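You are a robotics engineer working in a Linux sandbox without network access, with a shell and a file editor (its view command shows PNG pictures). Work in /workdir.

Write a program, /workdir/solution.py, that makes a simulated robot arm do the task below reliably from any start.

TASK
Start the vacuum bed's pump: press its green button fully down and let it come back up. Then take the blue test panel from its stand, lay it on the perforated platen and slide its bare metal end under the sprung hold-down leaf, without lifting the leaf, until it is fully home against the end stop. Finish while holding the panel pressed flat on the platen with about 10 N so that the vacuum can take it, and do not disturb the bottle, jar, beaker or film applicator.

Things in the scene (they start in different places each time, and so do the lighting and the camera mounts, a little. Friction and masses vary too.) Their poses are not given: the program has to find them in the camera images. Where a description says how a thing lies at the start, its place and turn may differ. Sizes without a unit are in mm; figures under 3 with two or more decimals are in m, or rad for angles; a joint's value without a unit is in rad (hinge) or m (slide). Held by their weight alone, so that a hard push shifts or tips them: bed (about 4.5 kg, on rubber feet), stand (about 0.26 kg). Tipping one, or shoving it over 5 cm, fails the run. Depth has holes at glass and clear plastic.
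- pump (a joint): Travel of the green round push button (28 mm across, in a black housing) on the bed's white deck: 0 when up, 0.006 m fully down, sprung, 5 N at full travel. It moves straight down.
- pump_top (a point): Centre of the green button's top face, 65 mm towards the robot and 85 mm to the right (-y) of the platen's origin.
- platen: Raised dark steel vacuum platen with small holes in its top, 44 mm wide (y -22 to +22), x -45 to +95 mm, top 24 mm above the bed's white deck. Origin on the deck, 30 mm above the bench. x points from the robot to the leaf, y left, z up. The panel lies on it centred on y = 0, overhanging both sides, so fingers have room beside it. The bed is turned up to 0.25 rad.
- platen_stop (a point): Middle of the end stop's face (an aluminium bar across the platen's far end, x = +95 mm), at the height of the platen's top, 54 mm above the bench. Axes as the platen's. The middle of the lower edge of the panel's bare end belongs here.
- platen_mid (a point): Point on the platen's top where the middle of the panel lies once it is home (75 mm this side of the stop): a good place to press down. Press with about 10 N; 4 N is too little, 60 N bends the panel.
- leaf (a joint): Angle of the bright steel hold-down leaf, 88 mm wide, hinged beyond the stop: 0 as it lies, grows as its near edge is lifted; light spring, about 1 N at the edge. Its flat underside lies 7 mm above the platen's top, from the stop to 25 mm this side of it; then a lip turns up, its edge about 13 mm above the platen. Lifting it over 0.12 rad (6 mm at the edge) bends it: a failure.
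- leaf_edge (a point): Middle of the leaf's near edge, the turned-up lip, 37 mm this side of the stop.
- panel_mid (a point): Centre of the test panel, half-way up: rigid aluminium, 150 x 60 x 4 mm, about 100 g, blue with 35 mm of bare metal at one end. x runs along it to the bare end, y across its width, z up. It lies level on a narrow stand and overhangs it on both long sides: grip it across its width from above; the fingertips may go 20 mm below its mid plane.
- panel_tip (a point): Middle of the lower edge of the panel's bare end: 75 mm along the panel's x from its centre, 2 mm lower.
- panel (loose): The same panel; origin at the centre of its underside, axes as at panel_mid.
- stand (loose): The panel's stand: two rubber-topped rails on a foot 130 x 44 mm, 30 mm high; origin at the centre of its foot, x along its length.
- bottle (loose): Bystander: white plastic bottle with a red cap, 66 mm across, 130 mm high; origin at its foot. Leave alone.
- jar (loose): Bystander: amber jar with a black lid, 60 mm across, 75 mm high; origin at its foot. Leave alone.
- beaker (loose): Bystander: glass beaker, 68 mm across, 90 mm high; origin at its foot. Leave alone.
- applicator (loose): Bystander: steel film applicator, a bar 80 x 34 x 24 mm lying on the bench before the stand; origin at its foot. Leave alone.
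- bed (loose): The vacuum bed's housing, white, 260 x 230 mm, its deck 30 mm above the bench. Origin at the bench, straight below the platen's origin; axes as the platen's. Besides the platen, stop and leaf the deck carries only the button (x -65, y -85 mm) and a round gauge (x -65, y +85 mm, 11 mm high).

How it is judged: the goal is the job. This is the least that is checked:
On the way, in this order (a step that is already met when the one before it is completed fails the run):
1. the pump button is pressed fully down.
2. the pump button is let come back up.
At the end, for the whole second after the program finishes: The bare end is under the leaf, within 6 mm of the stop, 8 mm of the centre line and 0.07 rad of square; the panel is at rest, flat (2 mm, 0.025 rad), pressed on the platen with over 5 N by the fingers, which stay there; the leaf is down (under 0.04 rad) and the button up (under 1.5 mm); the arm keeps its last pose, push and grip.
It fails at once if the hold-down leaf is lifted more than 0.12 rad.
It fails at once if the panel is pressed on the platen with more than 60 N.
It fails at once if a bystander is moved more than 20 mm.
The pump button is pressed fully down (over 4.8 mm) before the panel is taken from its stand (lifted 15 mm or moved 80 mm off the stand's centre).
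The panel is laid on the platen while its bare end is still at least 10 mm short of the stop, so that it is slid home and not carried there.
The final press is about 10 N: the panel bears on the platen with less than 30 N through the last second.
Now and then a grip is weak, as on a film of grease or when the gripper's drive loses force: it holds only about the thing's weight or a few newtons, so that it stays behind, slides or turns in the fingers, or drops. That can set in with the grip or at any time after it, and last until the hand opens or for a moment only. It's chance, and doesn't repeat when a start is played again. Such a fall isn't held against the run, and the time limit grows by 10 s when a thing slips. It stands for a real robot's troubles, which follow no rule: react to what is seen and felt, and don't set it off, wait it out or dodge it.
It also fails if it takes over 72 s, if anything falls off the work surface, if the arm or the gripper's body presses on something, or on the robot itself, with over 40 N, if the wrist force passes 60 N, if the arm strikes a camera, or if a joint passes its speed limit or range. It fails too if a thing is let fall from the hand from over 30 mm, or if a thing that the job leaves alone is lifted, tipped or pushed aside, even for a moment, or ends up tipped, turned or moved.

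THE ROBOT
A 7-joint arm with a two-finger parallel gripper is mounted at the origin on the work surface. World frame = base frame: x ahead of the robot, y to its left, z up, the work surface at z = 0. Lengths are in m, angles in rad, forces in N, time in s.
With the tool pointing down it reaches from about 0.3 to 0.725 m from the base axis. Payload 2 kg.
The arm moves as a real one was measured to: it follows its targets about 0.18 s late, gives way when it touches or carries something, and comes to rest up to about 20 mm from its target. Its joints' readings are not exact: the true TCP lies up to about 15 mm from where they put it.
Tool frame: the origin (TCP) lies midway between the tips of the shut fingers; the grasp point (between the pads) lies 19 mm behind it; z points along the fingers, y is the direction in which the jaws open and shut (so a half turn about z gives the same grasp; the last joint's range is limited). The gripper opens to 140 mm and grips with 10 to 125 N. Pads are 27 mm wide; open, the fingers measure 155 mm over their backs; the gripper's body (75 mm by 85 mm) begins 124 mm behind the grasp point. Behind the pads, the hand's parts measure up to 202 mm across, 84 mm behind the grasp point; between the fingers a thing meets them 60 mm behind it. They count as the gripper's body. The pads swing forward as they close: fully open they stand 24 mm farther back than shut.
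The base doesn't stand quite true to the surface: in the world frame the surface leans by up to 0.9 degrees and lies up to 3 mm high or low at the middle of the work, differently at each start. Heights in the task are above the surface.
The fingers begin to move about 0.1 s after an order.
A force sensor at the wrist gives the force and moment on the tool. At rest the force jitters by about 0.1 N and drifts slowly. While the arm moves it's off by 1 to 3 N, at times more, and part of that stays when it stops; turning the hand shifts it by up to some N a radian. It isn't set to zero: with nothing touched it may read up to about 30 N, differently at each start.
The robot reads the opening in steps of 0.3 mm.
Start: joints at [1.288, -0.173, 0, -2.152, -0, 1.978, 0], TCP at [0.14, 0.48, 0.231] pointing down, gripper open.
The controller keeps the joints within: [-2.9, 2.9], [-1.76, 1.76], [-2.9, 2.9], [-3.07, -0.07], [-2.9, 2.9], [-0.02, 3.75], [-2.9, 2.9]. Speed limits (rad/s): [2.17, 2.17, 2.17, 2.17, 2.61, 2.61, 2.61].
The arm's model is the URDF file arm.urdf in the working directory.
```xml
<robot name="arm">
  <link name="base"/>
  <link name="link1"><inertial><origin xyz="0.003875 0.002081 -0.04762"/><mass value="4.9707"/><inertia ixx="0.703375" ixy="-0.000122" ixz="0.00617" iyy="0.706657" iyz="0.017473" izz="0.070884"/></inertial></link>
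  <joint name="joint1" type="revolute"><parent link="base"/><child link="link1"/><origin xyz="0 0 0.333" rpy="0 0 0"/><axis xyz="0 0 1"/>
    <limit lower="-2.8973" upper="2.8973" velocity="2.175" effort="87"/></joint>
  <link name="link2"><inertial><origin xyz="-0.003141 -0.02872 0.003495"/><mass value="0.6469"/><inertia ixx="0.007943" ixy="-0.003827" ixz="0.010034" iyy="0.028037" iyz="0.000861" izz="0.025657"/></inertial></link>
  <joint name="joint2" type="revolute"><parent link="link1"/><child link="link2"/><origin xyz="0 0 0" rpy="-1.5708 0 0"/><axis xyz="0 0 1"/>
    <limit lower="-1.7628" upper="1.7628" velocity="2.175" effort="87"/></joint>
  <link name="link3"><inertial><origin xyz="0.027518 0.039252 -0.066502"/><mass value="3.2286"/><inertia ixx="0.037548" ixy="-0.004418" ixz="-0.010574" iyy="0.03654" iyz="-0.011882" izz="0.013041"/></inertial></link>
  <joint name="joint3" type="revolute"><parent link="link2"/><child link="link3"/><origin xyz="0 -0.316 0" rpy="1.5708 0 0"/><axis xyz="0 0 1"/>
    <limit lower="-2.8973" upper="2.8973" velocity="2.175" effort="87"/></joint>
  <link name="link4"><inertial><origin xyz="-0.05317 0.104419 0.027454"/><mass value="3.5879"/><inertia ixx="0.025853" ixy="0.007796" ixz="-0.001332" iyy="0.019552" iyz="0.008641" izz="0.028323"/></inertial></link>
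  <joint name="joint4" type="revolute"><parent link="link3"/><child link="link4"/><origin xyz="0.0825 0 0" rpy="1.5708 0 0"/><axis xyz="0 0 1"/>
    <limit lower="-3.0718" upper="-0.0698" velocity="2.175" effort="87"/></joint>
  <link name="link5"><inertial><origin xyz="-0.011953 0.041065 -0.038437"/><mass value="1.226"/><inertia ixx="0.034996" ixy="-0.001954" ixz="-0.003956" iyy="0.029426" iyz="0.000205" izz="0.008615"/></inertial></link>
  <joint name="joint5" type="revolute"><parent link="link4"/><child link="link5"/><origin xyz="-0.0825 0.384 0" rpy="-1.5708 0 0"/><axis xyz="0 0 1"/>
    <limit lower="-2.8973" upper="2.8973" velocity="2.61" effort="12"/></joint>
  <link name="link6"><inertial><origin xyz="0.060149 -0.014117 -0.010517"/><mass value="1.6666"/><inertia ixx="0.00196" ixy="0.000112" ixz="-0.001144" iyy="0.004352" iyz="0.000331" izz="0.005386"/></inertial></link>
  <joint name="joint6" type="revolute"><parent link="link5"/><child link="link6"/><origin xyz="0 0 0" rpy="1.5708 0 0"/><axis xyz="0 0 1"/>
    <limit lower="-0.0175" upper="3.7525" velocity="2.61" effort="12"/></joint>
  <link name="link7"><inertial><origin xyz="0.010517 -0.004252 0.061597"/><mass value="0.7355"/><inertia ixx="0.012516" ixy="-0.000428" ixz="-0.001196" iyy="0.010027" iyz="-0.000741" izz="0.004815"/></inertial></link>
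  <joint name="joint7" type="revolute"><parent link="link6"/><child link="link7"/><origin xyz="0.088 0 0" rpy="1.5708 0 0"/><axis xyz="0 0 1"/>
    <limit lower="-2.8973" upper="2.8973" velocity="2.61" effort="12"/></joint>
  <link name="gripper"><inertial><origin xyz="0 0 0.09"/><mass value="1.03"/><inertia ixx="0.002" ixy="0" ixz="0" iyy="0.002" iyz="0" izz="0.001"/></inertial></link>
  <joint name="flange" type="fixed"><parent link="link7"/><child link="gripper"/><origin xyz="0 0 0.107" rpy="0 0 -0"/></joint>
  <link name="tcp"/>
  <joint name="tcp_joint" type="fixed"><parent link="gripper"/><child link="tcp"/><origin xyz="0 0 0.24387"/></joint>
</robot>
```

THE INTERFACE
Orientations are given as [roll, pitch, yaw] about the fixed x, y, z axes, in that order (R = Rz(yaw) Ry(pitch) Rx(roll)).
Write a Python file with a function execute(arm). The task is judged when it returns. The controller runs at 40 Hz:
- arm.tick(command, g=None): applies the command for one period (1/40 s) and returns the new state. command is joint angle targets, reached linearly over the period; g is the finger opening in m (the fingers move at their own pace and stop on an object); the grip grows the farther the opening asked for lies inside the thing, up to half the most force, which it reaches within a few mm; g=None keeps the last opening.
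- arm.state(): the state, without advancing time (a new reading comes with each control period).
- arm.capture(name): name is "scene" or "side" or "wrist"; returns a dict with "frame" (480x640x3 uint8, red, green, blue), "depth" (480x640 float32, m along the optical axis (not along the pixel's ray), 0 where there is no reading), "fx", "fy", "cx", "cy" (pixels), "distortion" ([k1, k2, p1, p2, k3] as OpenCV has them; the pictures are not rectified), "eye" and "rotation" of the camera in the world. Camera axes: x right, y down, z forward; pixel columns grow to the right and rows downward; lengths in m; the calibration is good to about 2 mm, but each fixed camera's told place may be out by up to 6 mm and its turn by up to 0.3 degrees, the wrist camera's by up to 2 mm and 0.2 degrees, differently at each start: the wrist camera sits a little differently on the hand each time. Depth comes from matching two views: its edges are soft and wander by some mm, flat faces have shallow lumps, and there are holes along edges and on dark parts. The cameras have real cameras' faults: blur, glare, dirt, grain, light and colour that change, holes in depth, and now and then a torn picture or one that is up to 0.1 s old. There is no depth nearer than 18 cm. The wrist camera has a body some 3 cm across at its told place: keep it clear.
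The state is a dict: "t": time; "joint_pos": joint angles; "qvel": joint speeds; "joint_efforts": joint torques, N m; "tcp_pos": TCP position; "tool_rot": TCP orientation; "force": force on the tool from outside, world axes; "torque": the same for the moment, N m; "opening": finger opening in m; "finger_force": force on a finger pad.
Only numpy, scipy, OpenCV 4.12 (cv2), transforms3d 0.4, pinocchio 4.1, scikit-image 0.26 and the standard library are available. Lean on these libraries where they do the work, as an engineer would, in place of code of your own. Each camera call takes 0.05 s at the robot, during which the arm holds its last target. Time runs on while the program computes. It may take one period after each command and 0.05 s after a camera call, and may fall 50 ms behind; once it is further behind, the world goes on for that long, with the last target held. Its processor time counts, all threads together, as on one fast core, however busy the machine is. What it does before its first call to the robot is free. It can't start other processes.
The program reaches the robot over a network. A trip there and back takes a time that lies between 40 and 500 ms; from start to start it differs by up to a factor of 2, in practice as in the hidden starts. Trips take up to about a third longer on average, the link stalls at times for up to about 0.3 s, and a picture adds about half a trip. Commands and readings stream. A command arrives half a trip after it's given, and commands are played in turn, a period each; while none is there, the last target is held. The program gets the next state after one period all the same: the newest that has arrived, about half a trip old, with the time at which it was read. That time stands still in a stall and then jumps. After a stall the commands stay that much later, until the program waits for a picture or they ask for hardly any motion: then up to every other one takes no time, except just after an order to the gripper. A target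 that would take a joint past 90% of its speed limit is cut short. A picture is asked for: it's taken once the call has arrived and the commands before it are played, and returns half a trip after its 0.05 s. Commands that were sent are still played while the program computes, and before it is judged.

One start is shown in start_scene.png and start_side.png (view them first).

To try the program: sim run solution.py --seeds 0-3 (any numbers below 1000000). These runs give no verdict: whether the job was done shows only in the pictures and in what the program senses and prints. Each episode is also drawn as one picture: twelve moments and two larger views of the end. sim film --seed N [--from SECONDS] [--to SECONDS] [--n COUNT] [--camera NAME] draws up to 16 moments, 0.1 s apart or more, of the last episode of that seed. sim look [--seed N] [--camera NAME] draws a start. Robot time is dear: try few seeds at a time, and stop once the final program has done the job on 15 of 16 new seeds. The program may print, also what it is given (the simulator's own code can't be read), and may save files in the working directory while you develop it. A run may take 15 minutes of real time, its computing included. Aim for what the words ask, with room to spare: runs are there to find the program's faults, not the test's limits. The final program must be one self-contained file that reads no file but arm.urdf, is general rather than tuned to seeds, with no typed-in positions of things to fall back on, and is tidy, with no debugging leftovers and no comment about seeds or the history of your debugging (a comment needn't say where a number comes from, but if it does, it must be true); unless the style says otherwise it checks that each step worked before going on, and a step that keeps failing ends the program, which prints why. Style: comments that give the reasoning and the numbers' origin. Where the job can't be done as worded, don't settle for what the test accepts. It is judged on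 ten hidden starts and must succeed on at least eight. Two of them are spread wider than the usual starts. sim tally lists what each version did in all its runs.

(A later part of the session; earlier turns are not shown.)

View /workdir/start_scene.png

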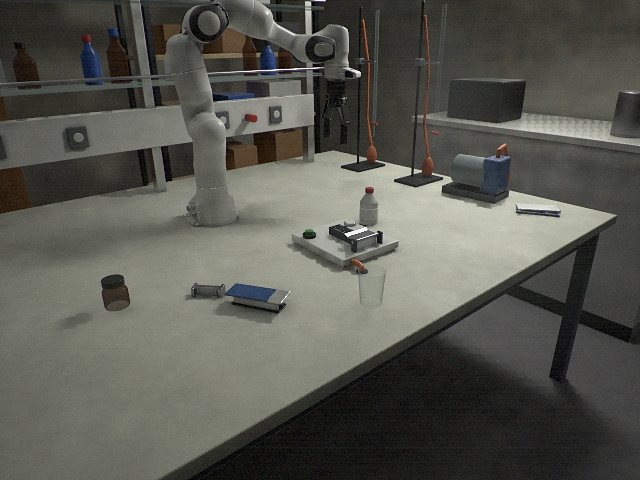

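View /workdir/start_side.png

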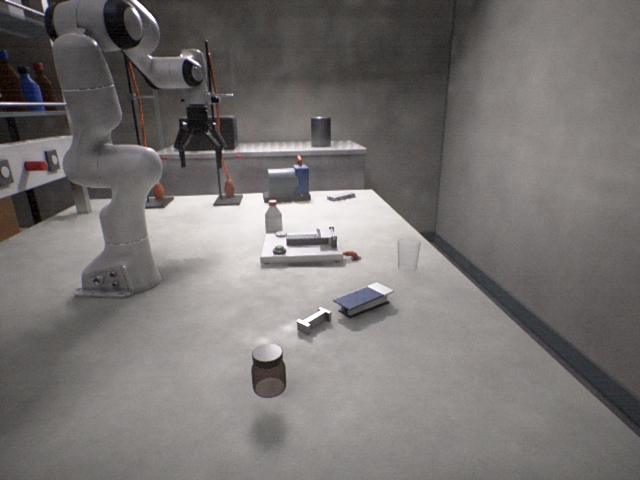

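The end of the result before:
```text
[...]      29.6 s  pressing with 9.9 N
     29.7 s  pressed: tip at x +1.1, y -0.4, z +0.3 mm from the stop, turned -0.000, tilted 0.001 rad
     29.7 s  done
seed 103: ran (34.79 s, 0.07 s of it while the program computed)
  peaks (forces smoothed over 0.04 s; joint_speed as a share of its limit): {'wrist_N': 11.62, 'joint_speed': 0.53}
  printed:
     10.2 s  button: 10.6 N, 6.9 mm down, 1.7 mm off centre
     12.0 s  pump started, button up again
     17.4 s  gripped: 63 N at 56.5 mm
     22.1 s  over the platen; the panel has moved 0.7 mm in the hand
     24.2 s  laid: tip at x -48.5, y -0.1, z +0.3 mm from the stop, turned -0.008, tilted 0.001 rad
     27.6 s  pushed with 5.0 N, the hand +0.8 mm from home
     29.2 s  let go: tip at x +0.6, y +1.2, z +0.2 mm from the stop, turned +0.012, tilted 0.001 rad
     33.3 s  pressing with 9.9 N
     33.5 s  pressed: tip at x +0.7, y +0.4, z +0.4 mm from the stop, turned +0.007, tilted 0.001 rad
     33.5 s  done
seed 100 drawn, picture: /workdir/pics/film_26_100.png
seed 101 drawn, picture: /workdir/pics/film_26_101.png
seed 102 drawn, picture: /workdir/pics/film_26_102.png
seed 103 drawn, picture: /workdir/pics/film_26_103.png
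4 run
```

```bash
cd /workdir; sim run solution.py --seeds 104-109
```

View /workdir/pics/film_26_100.png

```text
seed 104: ran (30.02 s, 0.07 s of it while the program computed)
  peaks (forces smoothed over 0.04 s; joint_speed as a share of its limit): {'wrist_N': 13.11, 'joint_speed': 0.53}
  printed:
      6.6 s  button: 11.0 N, 7.7 mm down, 2.5 mm off centre
      8.3 s  pump started, button up again
     13.3 s  gripped: 63 N at 56.5 mm
     17.1 s  over the platen; the panel has moved 0.9 mm in the hand
     19.2 s  laid: tip at x -47.2, y -0.3, z +0.2 mm from the stop, turned +0.002, tilted 0.001 rad
     22.7 s  pushed with 5.1 N, the hand +1.6 mm from home
     24.3 s  let go: tip at x +0.9, y +1.1, z +0.2 mm from the stop, turned +0.000, tilted 0.001 rad
     28.5 s  pressing with 9.6 N
     28.7 s  pressed: tip at x +1.1, y +0.8, z +0.3 mm from the stop, turned +0.001, tilted 0.000 rad
     28.7 s  done
seed 105: ran (31.52 s, 0.06 s of it while the program computed)
  peaks (forces smoothed over 0.04 s; joint_speed as a share of its limit): {'wrist_N': 12.86, 'joint_speed': 0.53}
  printed:
      6.3 s  button: 10.9 N, 7.8 mm down, 2.6 mm off centre
      8.1 s  pump started, button up again
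     13.3 s  gripped: 65 N at 56.5 mm
     17.2 s  over the platen; the panel has moved 1.4 mm in the hand
     19.2 s  laid: tip at x -47.1, y +0.8, z +0.3 mm from the stop, turned +0.012, tilted 0.002 rad
     22.9 s  pushed with 5.2 N, the hand +1.2 mm from home
     24.6 s  let go: tip at x +0.7, y +1.0, z +0.2 mm from the stop, turned +0.006, tilted 0.001 rad
     30.0 s  pressing with 9.9 N
     30.2 s  pressed: tip at x +1.3, y -0.1, z +0.3 mm from the stop, turned -0.002, tilted 0.001 rad
     30.2 s  done
seed 106: ran (35.13 s, 0.07 s of it while the program computed)
  peaks (forces smoothed over 0.04 s; joint_speed as a share of its limit): {'wrist_N': 13.21, 'joint_speed': 0.54}
  printed:
      8.9 s  button: 12.2 N, 7.8 mm down, 0.8 mm off centre
     11.5 s  pump started, button up again
     17.3 s  gripped: 63 N at 56.5 mm
     21.9 s  over the platen; the panel has moved 0.7 mm in the hand
     23.9 s  laid: tip at x -48.1, y +1.0, z +0.3 mm from the stop, turned -0.003, tilted 0.002 rad
     27.2 s  pushed with 5.0 N, the hand +1.2 mm from home
     29.1 s  let go: tip at x +0.7, y +0.1, z +0.2 mm from the stop, turned -0.005, tilted 0.000 rad
     33.6 s  pressing with 10.1 N
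     33.8 s  pressed: tip at x +0.9, y +0.4, z +0.4 mm from the stop, turned +0.001, tilted 0.002 rad
     33.8 s  done
seed 107: ran (32.98 s, 0.08 s of it while the program computed)
  peaks (forces smoothed over 0.04 s; joint_speed as a share of its limit): {'wrist_N': 13.42, 'joint_speed': 0.52}
  printed:
      7.8 s  button: 11.2 N, 7.7 mm down, 2.0 mm off centre
      9.5 s  pump started, button up again
     15.0 s  gripped: 64 N at 56.5 mm
     19.2 s  over the platen; the panel has moved 1.2 mm in the hand
     21.5 s  laid: tip at x -46.8, y -1.0, z +0.0 mm from the stop, turned -0.008, tilted 0.000 rad
     24.8 s  pushed with 5.1 N, the hand +1.8 mm from home
     26.5 s  let go: tip at x +1.1, y +0.4, z -0.1 mm from the stop, turned +0.003, tilted 0.001 rad
     31.5 s  pressing with 10.2 N
     31.6 s  pressed: tip at x +0.9, y +0.3, z +0.1 mm from the stop, turned +0.003, tilted 0.001 rad
     31.6 s  done
seed 108: ran (31.35 s, 0.07 s of it while the program computed)
  peaks (forces smoothed over 0.04 s; joint_speed as a share of its limit): {'wrist_N': 12.05, 'joint_speed': 0.51}
  printed:
      7.2 s  button: 10.9 N, 6.4 mm down, 0.6 mm off centre
      9.1 s  pump started, button up again
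     14.2 s  gripped: 63 N at 56.8 mm
     18.2 s  over the platen; the panel has moved 0.4 mm in the hand
     20.2 s  laid: tip at x -47.4, y -0.6, z +0.2 mm from the stop, turned -0.004, tilted 0.000 rad
     23.6 s  pushed with 5.0 N, the hand +1.5 mm from home
     25.4 s  let go: tip at x +0.5, y -0.4, z +0.2 mm from the stop, turned +0.003, tilted 0.002 rad
     29.8 s  pressing with 9.9 N
     30.0 s  pressed: tip at x +0.6, y -0.2, z +0.3 mm from the stop, turned +0.002, tilted 0.002 rad
     30.0 s  done
seed 109: ran (32.77 s, 0.07 s of it while the program computed)
  peaks (forces smoothed over 0.04 s; joint_speed as a share of its limit): {'wrist_N': 12.67, 'joint_speed': 0.52}
  printed:
      9.2 s  button: 11.0 N, 6.4 mm down, 0.7 mm off centre
     11.3 s  pump started, button up again
     16.2 s  gripped: 63 N at 56.5 mm
     19.8 s  over the platen; the panel has moved 0.2 mm in the hand
     21.9 s  laid: tip at x -48.1, y +0.3, z +0.4 mm from the stop, turned +0.000, tilted 0.001 rad
     25.2 s  pushed with 5.0 N, the hand +0.9 mm from home
     26.9 s  let go: tip at x +0.8, y +0.7, z +0.4 mm from the stop, turned +0.005, tilted 0.000 rad
     31.3 s  pressing with 9.9 N
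     31.4 s  pressed: tip at x +0.8, y -0.0, z +0.5 mm from the stop, turned +0.000, tilted 0.000 rad
     31.4 s  done
seed 104 drawn, picture: /workdir/pics/film_32_104.png
seed 105 drawn, picture: /workdir/pics/film_32_105.png
seed 106 drawn, picture: /workdir/pics/film_32_106.png
seed 107 drawn, picture: /workdir/pics/film_32_107.png
seed 108 drawn, picture: /workdir/pics/film_32_108.png
seed 109 drawn, picture: /workdir/pics/film_32_109.png
6 run
```

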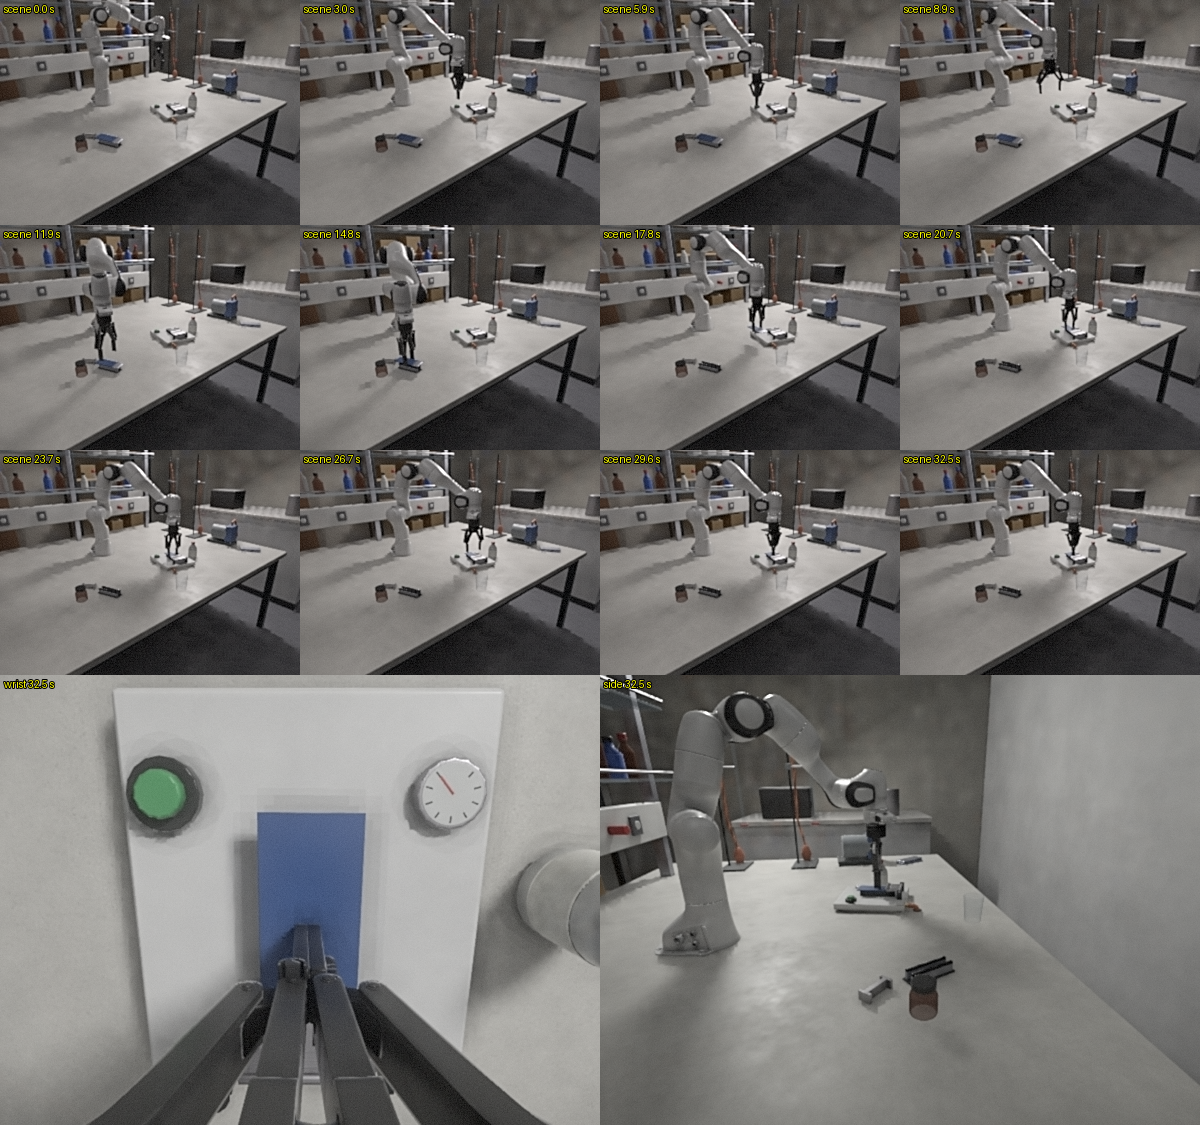

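```bash
cd /workdir; sim run solution.py --seeds 110-115; sim film --seed 104 --from 19 --to 24 --n 8 --camera wrist
```

```text
seed 110: ran (32.75 s, 0.06 s of it while the program computed)
  peaks (forces smoothed over 0.04 s; joint_speed as a share of its limit): {'wrist_N': 14.47, 'joint_speed': 0.52}
  printed:
      8.2 s  button: 11.4 N, 9.5 mm down, 2.4 mm off centre
     10.0 s  pump started, button up again
     15.5 s  gripped: 64 N at 56.2 mm
     19.5 s  over the platen; the panel has moved 1.1 mm in the hand
     21.4 s  laid: tip at x -46.8, y +0.4, z -0.0 mm from the stop, turned +0.004, tilted 0.001 rad
     24.8 s  pushed with 5.1 N, the hand +1.5 mm from home
     26.4 s  let go: tip at x +0.7, y -0.2, z -0.1 mm from the stop, turned -0.012, tilted 0.001 rad
     31.2 s  pressing with 10.6 N
     31.4 s  pressed: tip at x +0.5, y +0.4, z -0.0 mm from the stop, turned -0.006, tilted 0.000 rad
     31.4 s  done
seed 111: ran (31.33 s, 0.12 s of it while the program computed)
  peaks (forces smoothed over 0.04 s; joint_speed as a share of its limit): {'wrist_N': 12.46, 'joint_speed': 0.51}
  printed:
      7.3 s  button: 11.4 N, 6.2 mm down, 1.8 mm off centre
      9.1 s  pump started, button up again
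     14.0 s  gripped: 63 N at 56.8 mm
     18.3 s  over the platen; the panel has moved 0.5 mm in the hand
     20.7 s  laid: tip at x -48.1, y -0.3, z +0.5 mm from the stop, turned +0.004, tilted 0.001 rad
     24.0 s  pushed with 5.1 N, the hand +0.6 mm from home
     25.7 s  let go: tip at x +0.8, y +0.1, z +0.4 mm from the stop, turned -0.000, tilted 0.002 rad
     29.8 s  pressing with 10.0 N
     30.0 s  pressed: tip at x +0.8, y +0.4, z +0.4 mm from the stop, turned -0.000, tilted 0.003 rad
     30.0 s  done
seed 112: ran (31.69 s, 0.06 s of it while the program computed)
  peaks (forces smoothed over 0.04 s; joint_speed as a share of its limit): {'wrist_N': 13.67, 'joint_speed': 0.52}
  printed:
      7.2 s  button: 11.6 N, 7.9 mm down, 2.9 mm off centre
      8.9 s  pump started, button up again
     14.3 s  gripped: 63 N at 56.5 mm
     18.7 s  over the platen; the panel has moved 0.9 mm in the hand
     20.9 s  laid: tip at x -47.3, y -2.6, z +0.2 mm from the stop, turned -0.017, tilted 0.000 rad
     24.2 s  pushed with 5.0 N, the hand +1.6 mm from home
     25.9 s  let go: tip at x +0.8, y +0.8, z +0.0 mm from the stop, turned +0.003, tilted 0.001 rad
     30.2 s  pressing with 9.6 N
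     30.4 s  pressed: tip at x +0.6, y +1.0, z +0.3 mm from the stop, turned +0.003, tilted 0.001 rad
     30.4 s  done
seed 113: ran (32.69 s, 0.07 s of it while the program computed)
  peaks (forces smoothed over 0.04 s; joint_speed as a share of its limit): {'wrist_N': 13.33, 'joint_speed': 0.55}
  printed:
      7.6 s  button: 11.7 N, 8.2 mm down, 3.1 mm off centre
      9.4 s  pump started, button up again
     15.0 s  gripped: 63 N at 56.5 mm
     19.0 s  over the platen; the panel has moved 0.3 mm in the hand
     21.1 s  laid: tip at x -47.6, y -0.5, z +0.0 mm from the stop, turned -0.003, tilted 0.001 rad
     24.4 s  pushed with 5.0 N, the hand +1.9 mm from home
     26.2 s  let go: tip at x +1.3, y +0.9, z -0.0 mm from the stop, turned +0.009, tilted 0.003 rad
     31.2 s  pressing with 10.0 N
     31.4 s  pressed: tip at x +1.4, y -0.1, z +0.1 mm from the stop, turned -0.004, tilted 0.001 rad
     31.4 s  done
seed 114: ran (35.39 s, 0.07 s of it while the program computed)
  peaks (forces smoothed over 0.04 s; joint_speed as a share of its limit): {'wrist_N': 12.75, 'joint_speed': 0.53}
  printed:
      9.7 s  button: 11.4 N, 6.6 mm down, 1.8 mm off centre
     11.5 s  pump started, button up again
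     16.8 s  gripped: 63 N at 56.5 mm
     21.2 s  over the platen; the panel has moved 1.6 mm in the hand
     23.2 s  laid: tip at x -47.5, y -0.1, z +0.1 mm from the stop, turned -0.013, tilted 0.001 rad
     27.0 s  pushed with 5.1 N, the hand +2.2 mm from home
     29.0 s  let go: tip at x +1.4, y +0.5, z +0.1 mm from the stop, turned -0.001, tilted 0.000 rad
     33.9 s  pressing with 10.0 N
     34.1 s  pressed: tip at x +1.3, y -0.1, z +0.2 mm from the stop, turned -0.001, tilted 0.001 rad
     34.1 s  done
seed 115: ran (34.58 s, 0.07 s of it while the program computed)
  peaks (forces smoothed over 0.04 s; joint_speed as a share of its limit): {'wrist_N': 12.89, 'joint_speed': 0.53}
  printed:
      9.1 s  button: 12.8 N, 3.7 mm down, 0.7 mm off centre
     10.8 s  pump started, button up again
     16.8 s  gripped: 63 N at 56.8 mm
     21.6 s  over the platen; the panel has moved 0.8 mm in the hand
     23.9 s  laid: tip at x -47.6, y -0.7, z +0.7 mm from the stop, turned +0.005, tilted 0.004 rad
     27.1 s  pushed with 5.1 N, the hand +0.4 mm from home
     28.8 s  let go: tip at x +0.2, y +0.3, z +0.5 mm from the stop, turned -0.000, tilted 0.001 rad
     33.1 s  pressing with 9.8 N
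     33.2 s  pressed: tip at x +0.8, y +0.0, z +0.7 mm from the stop, turned -0.000, tilted 0.002 rad
     33.2 s  done
seed 110 drawn, picture: /workdir/pics/film_38_110.png
seed 111 drawn, picture: /workdir/pics/film_38_111.png
seed 112 drawn, picture: /workdir/pics/film_38_112.png
seed 113 drawn, picture: /workdir/pics/film_38_113.png
seed 114 drawn, picture: /workdir/pics/film_38_114.png
seed 115 drawn, picture: /workdir/pics/film_38_115.png
6 run
picture: /workdir/pics/part_4_104.png
```

View /workdir/pics/part_4_104.png

```bash
cd /workdir; python3 - <<'E'
import cv2,glob,numpy as np
t=[]
for s in range(100,116):
    im=cv2.imread(glob.glob("pics/film_*_%d.png"%s)[0])
    x=np.hstack([im[:225,:300],im[450:675,900:],cv2.resize(im[675:,:600],(300,225),interpolation=cv2.INTER_AREA)]);cv2.putText(x,str(s),(240,215),0,.7,(0,0,255),2);t.append(x)
cv2.imwrite("pics/all.png",np.vstack([np.hstack(t[i:i+2]) for i in range(0,16,2)]))
E
sim tally | tail -30; grep -n -i "DBG\|seed\|pickle" solution.py; cmp solution.py dev/lib.py
```

View /workdir/pics/all.png

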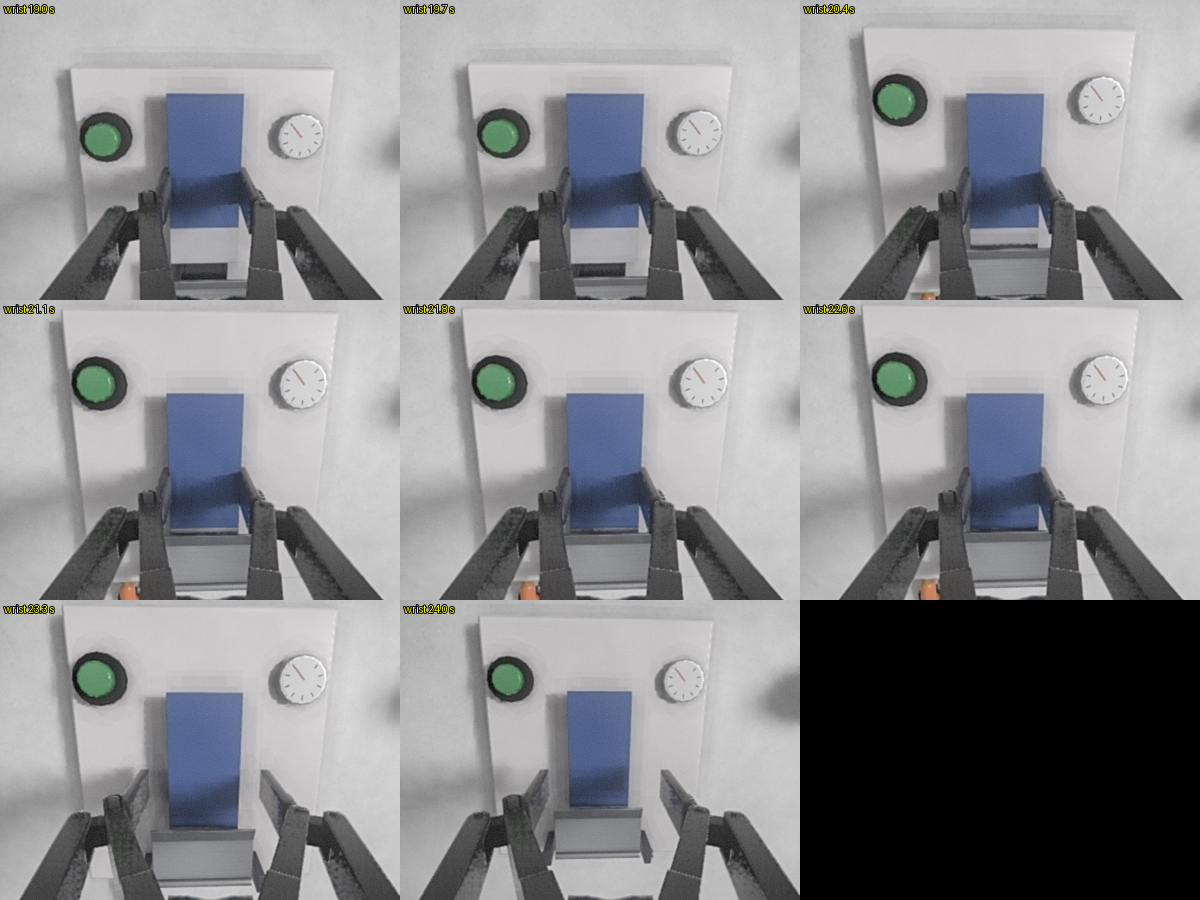

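```text
versions 1-5: 11 runs
version 6, dev/run_d20_10.py: 1 runs, on seeds 10; peak wrist force 14 N, highest fall 32 mm, largest shift of a thing to be left alone 1 mm
version 7, dev/run_d85_9.py: 1 runs, on seeds 9; peak wrist force 13 N, highest fall 31 mm, largest shift of a thing to be left alone 0 mm
version 8, dev/run_d160_8.py: 1 runs, on seeds 8; peak wrist force 14 N, highest fall 53 mm, largest shift of a thing to be left alone 2 mm
version 9, dev/run_d10_10.py: 1 runs, on seeds 10; peak wrist force 13 N, highest fall 0 mm, largest shift of a thing to be left alone 1 mm
version 10, dev/run_d320_8.py: 1 runs, on seeds 8; peak wrist force 15 N, highest fall 87 mm, largest shift of a thing to be left alone 1 mm
version 11, dev/run_d240_6.py: 1 runs, on seeds 6; peak wrist force 16 N, highest fall 76 mm, largest shift of a thing to be left alone 1 mm
version 12, dev/run_d85_9.py: 1 runs, on seeds 9; peak wrist force 18 N, highest fall 17 mm, largest shift of a thing to be left alone 0 mm
version 13, dev/run_d85_9.py: 1 runs, on seeds 9; peak wrist force 13 N, highest fall 17 mm, largest shift of a thing to be left alone 0 mm
version 14, dev/run_d10_10.py: 1 runs, on seeds 10; peak wrist force 30 N, highest fall 16 mm, largest shift of a thing to be left alone 1 mm
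version 15, dev/run_d185_11.py: 1 runs, on seeds 11; peak wrist force 15 N, highest fall 60 mm, largest shift of a thing to be left alone 1 mm
version 16, dev/run_d240_6.py: 1 runs, on seeds 6; peak wrist force 15 N, highest fall 67 mm, largest shift of a thing to be left alone 1 mm
version 17, solution.py as it stands: 16 runs, on seeds 100-115; peak wrist force 14 N, highest fall 0 mm, largest shift of a thing to be left alone 2 mm
```

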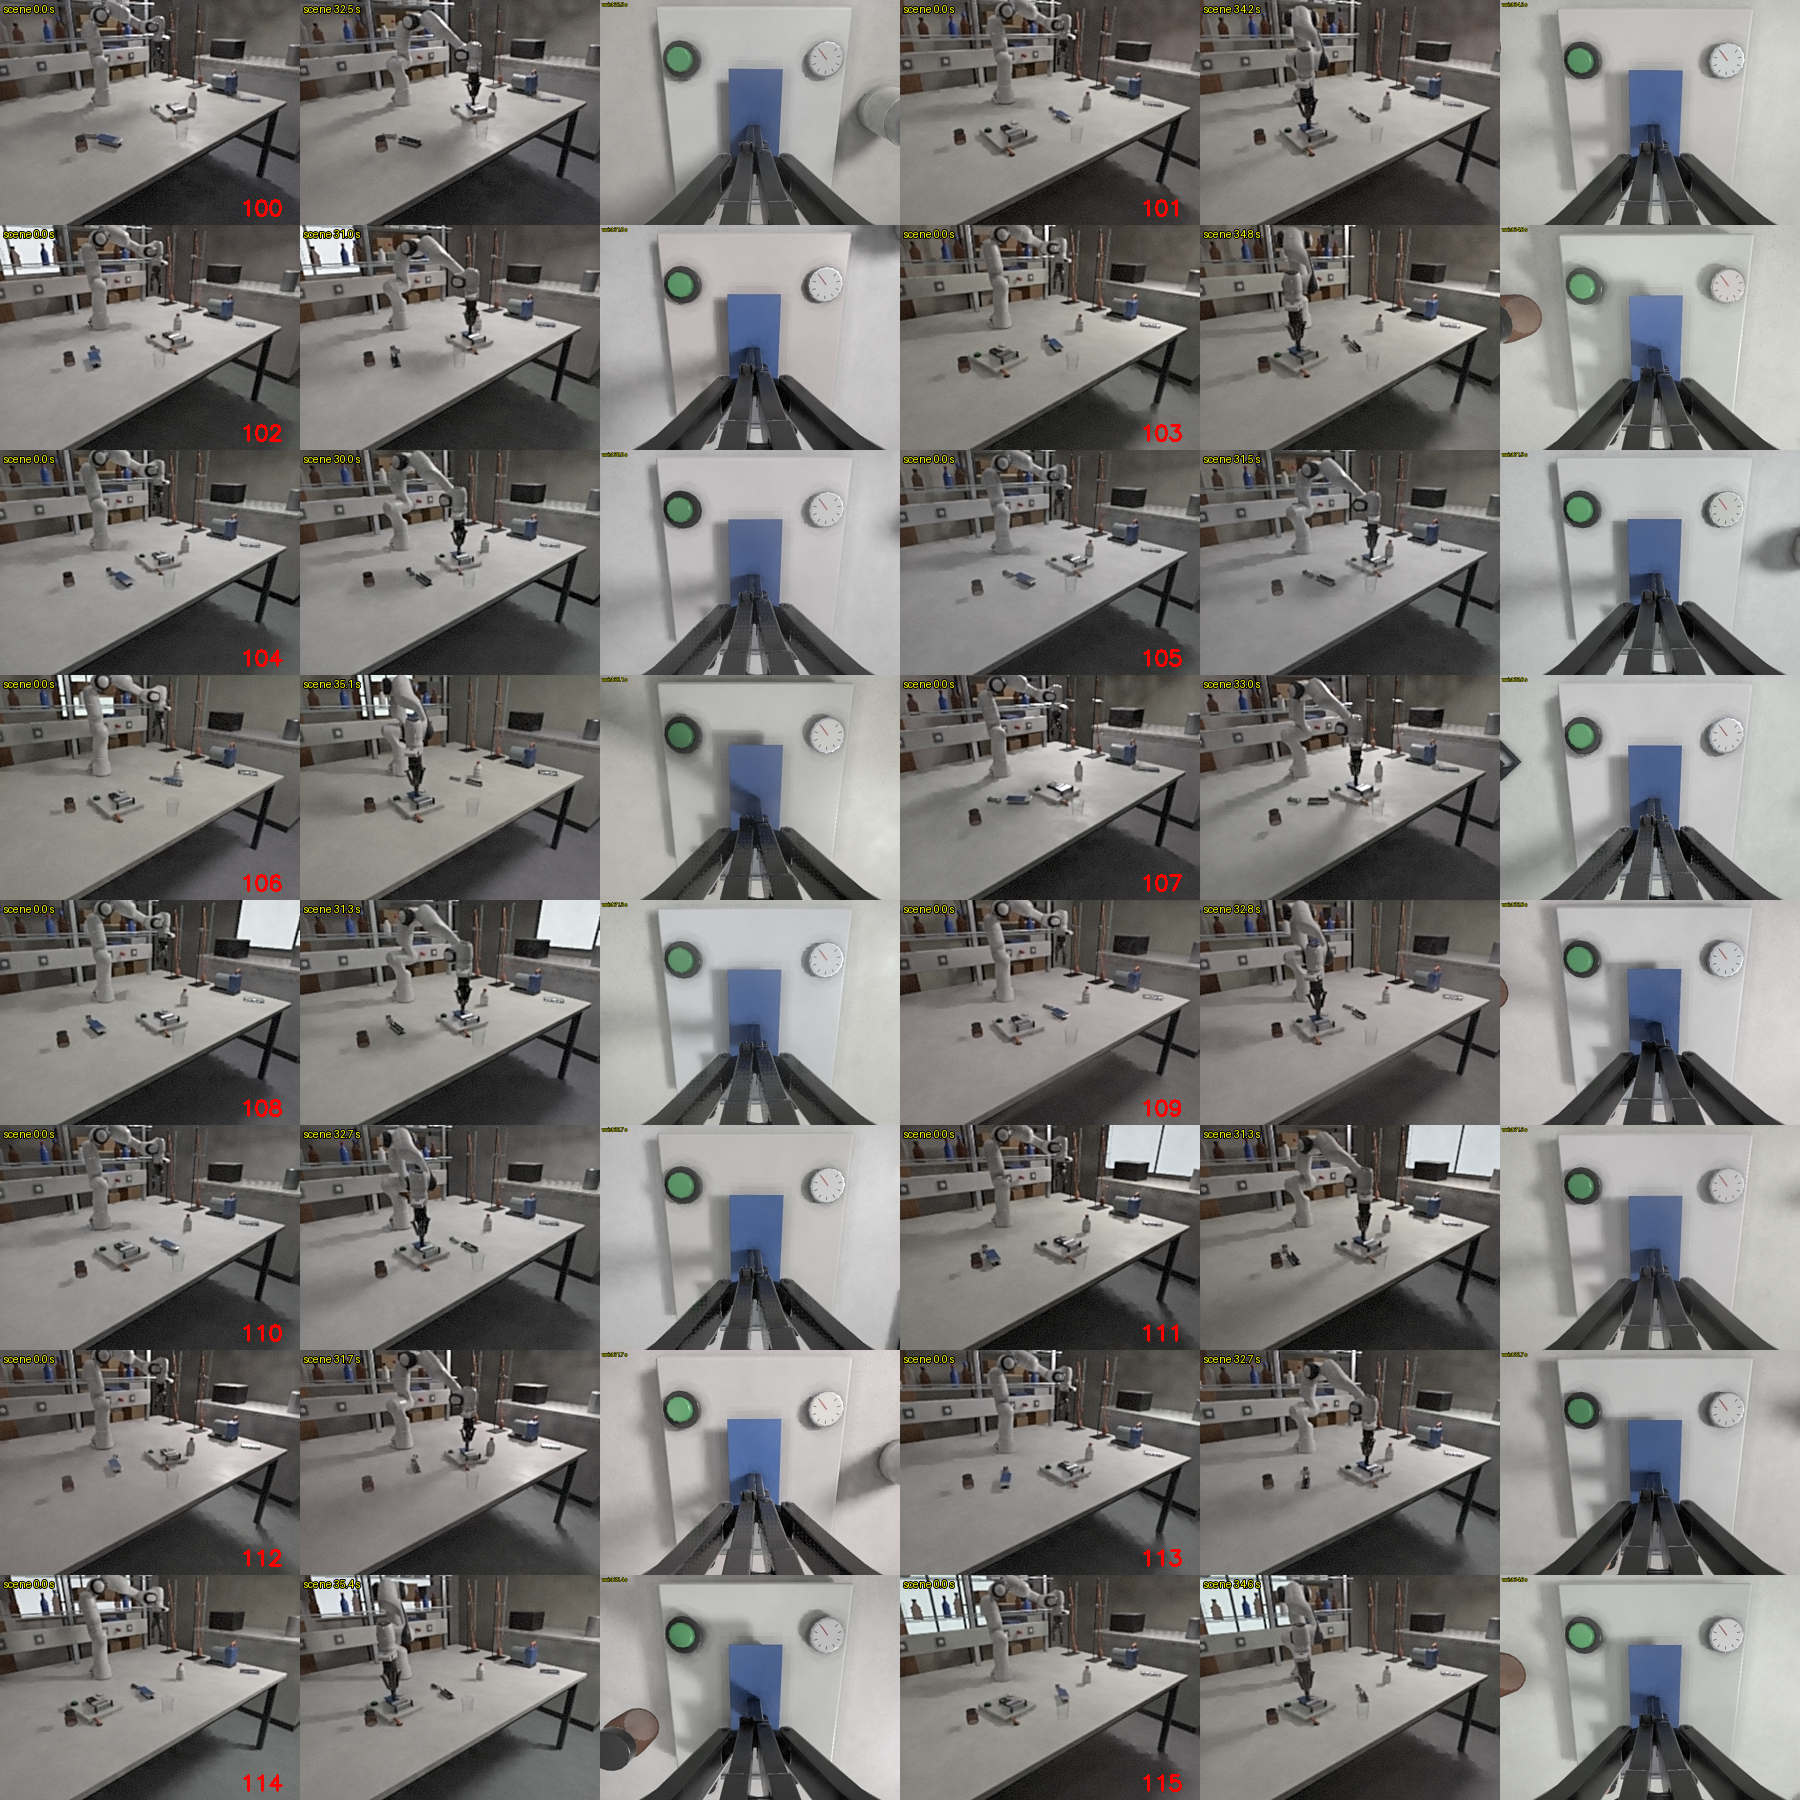

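```bash
cd /workdir; rm -rf data dev/run*.py dev/__pycache__; python3 -c "import ast;ast.parse(open('solution.py').read())"; ls
```

```text
arm.urdf
dev
pics
solution.py
start_scene.png
start_side.png
```

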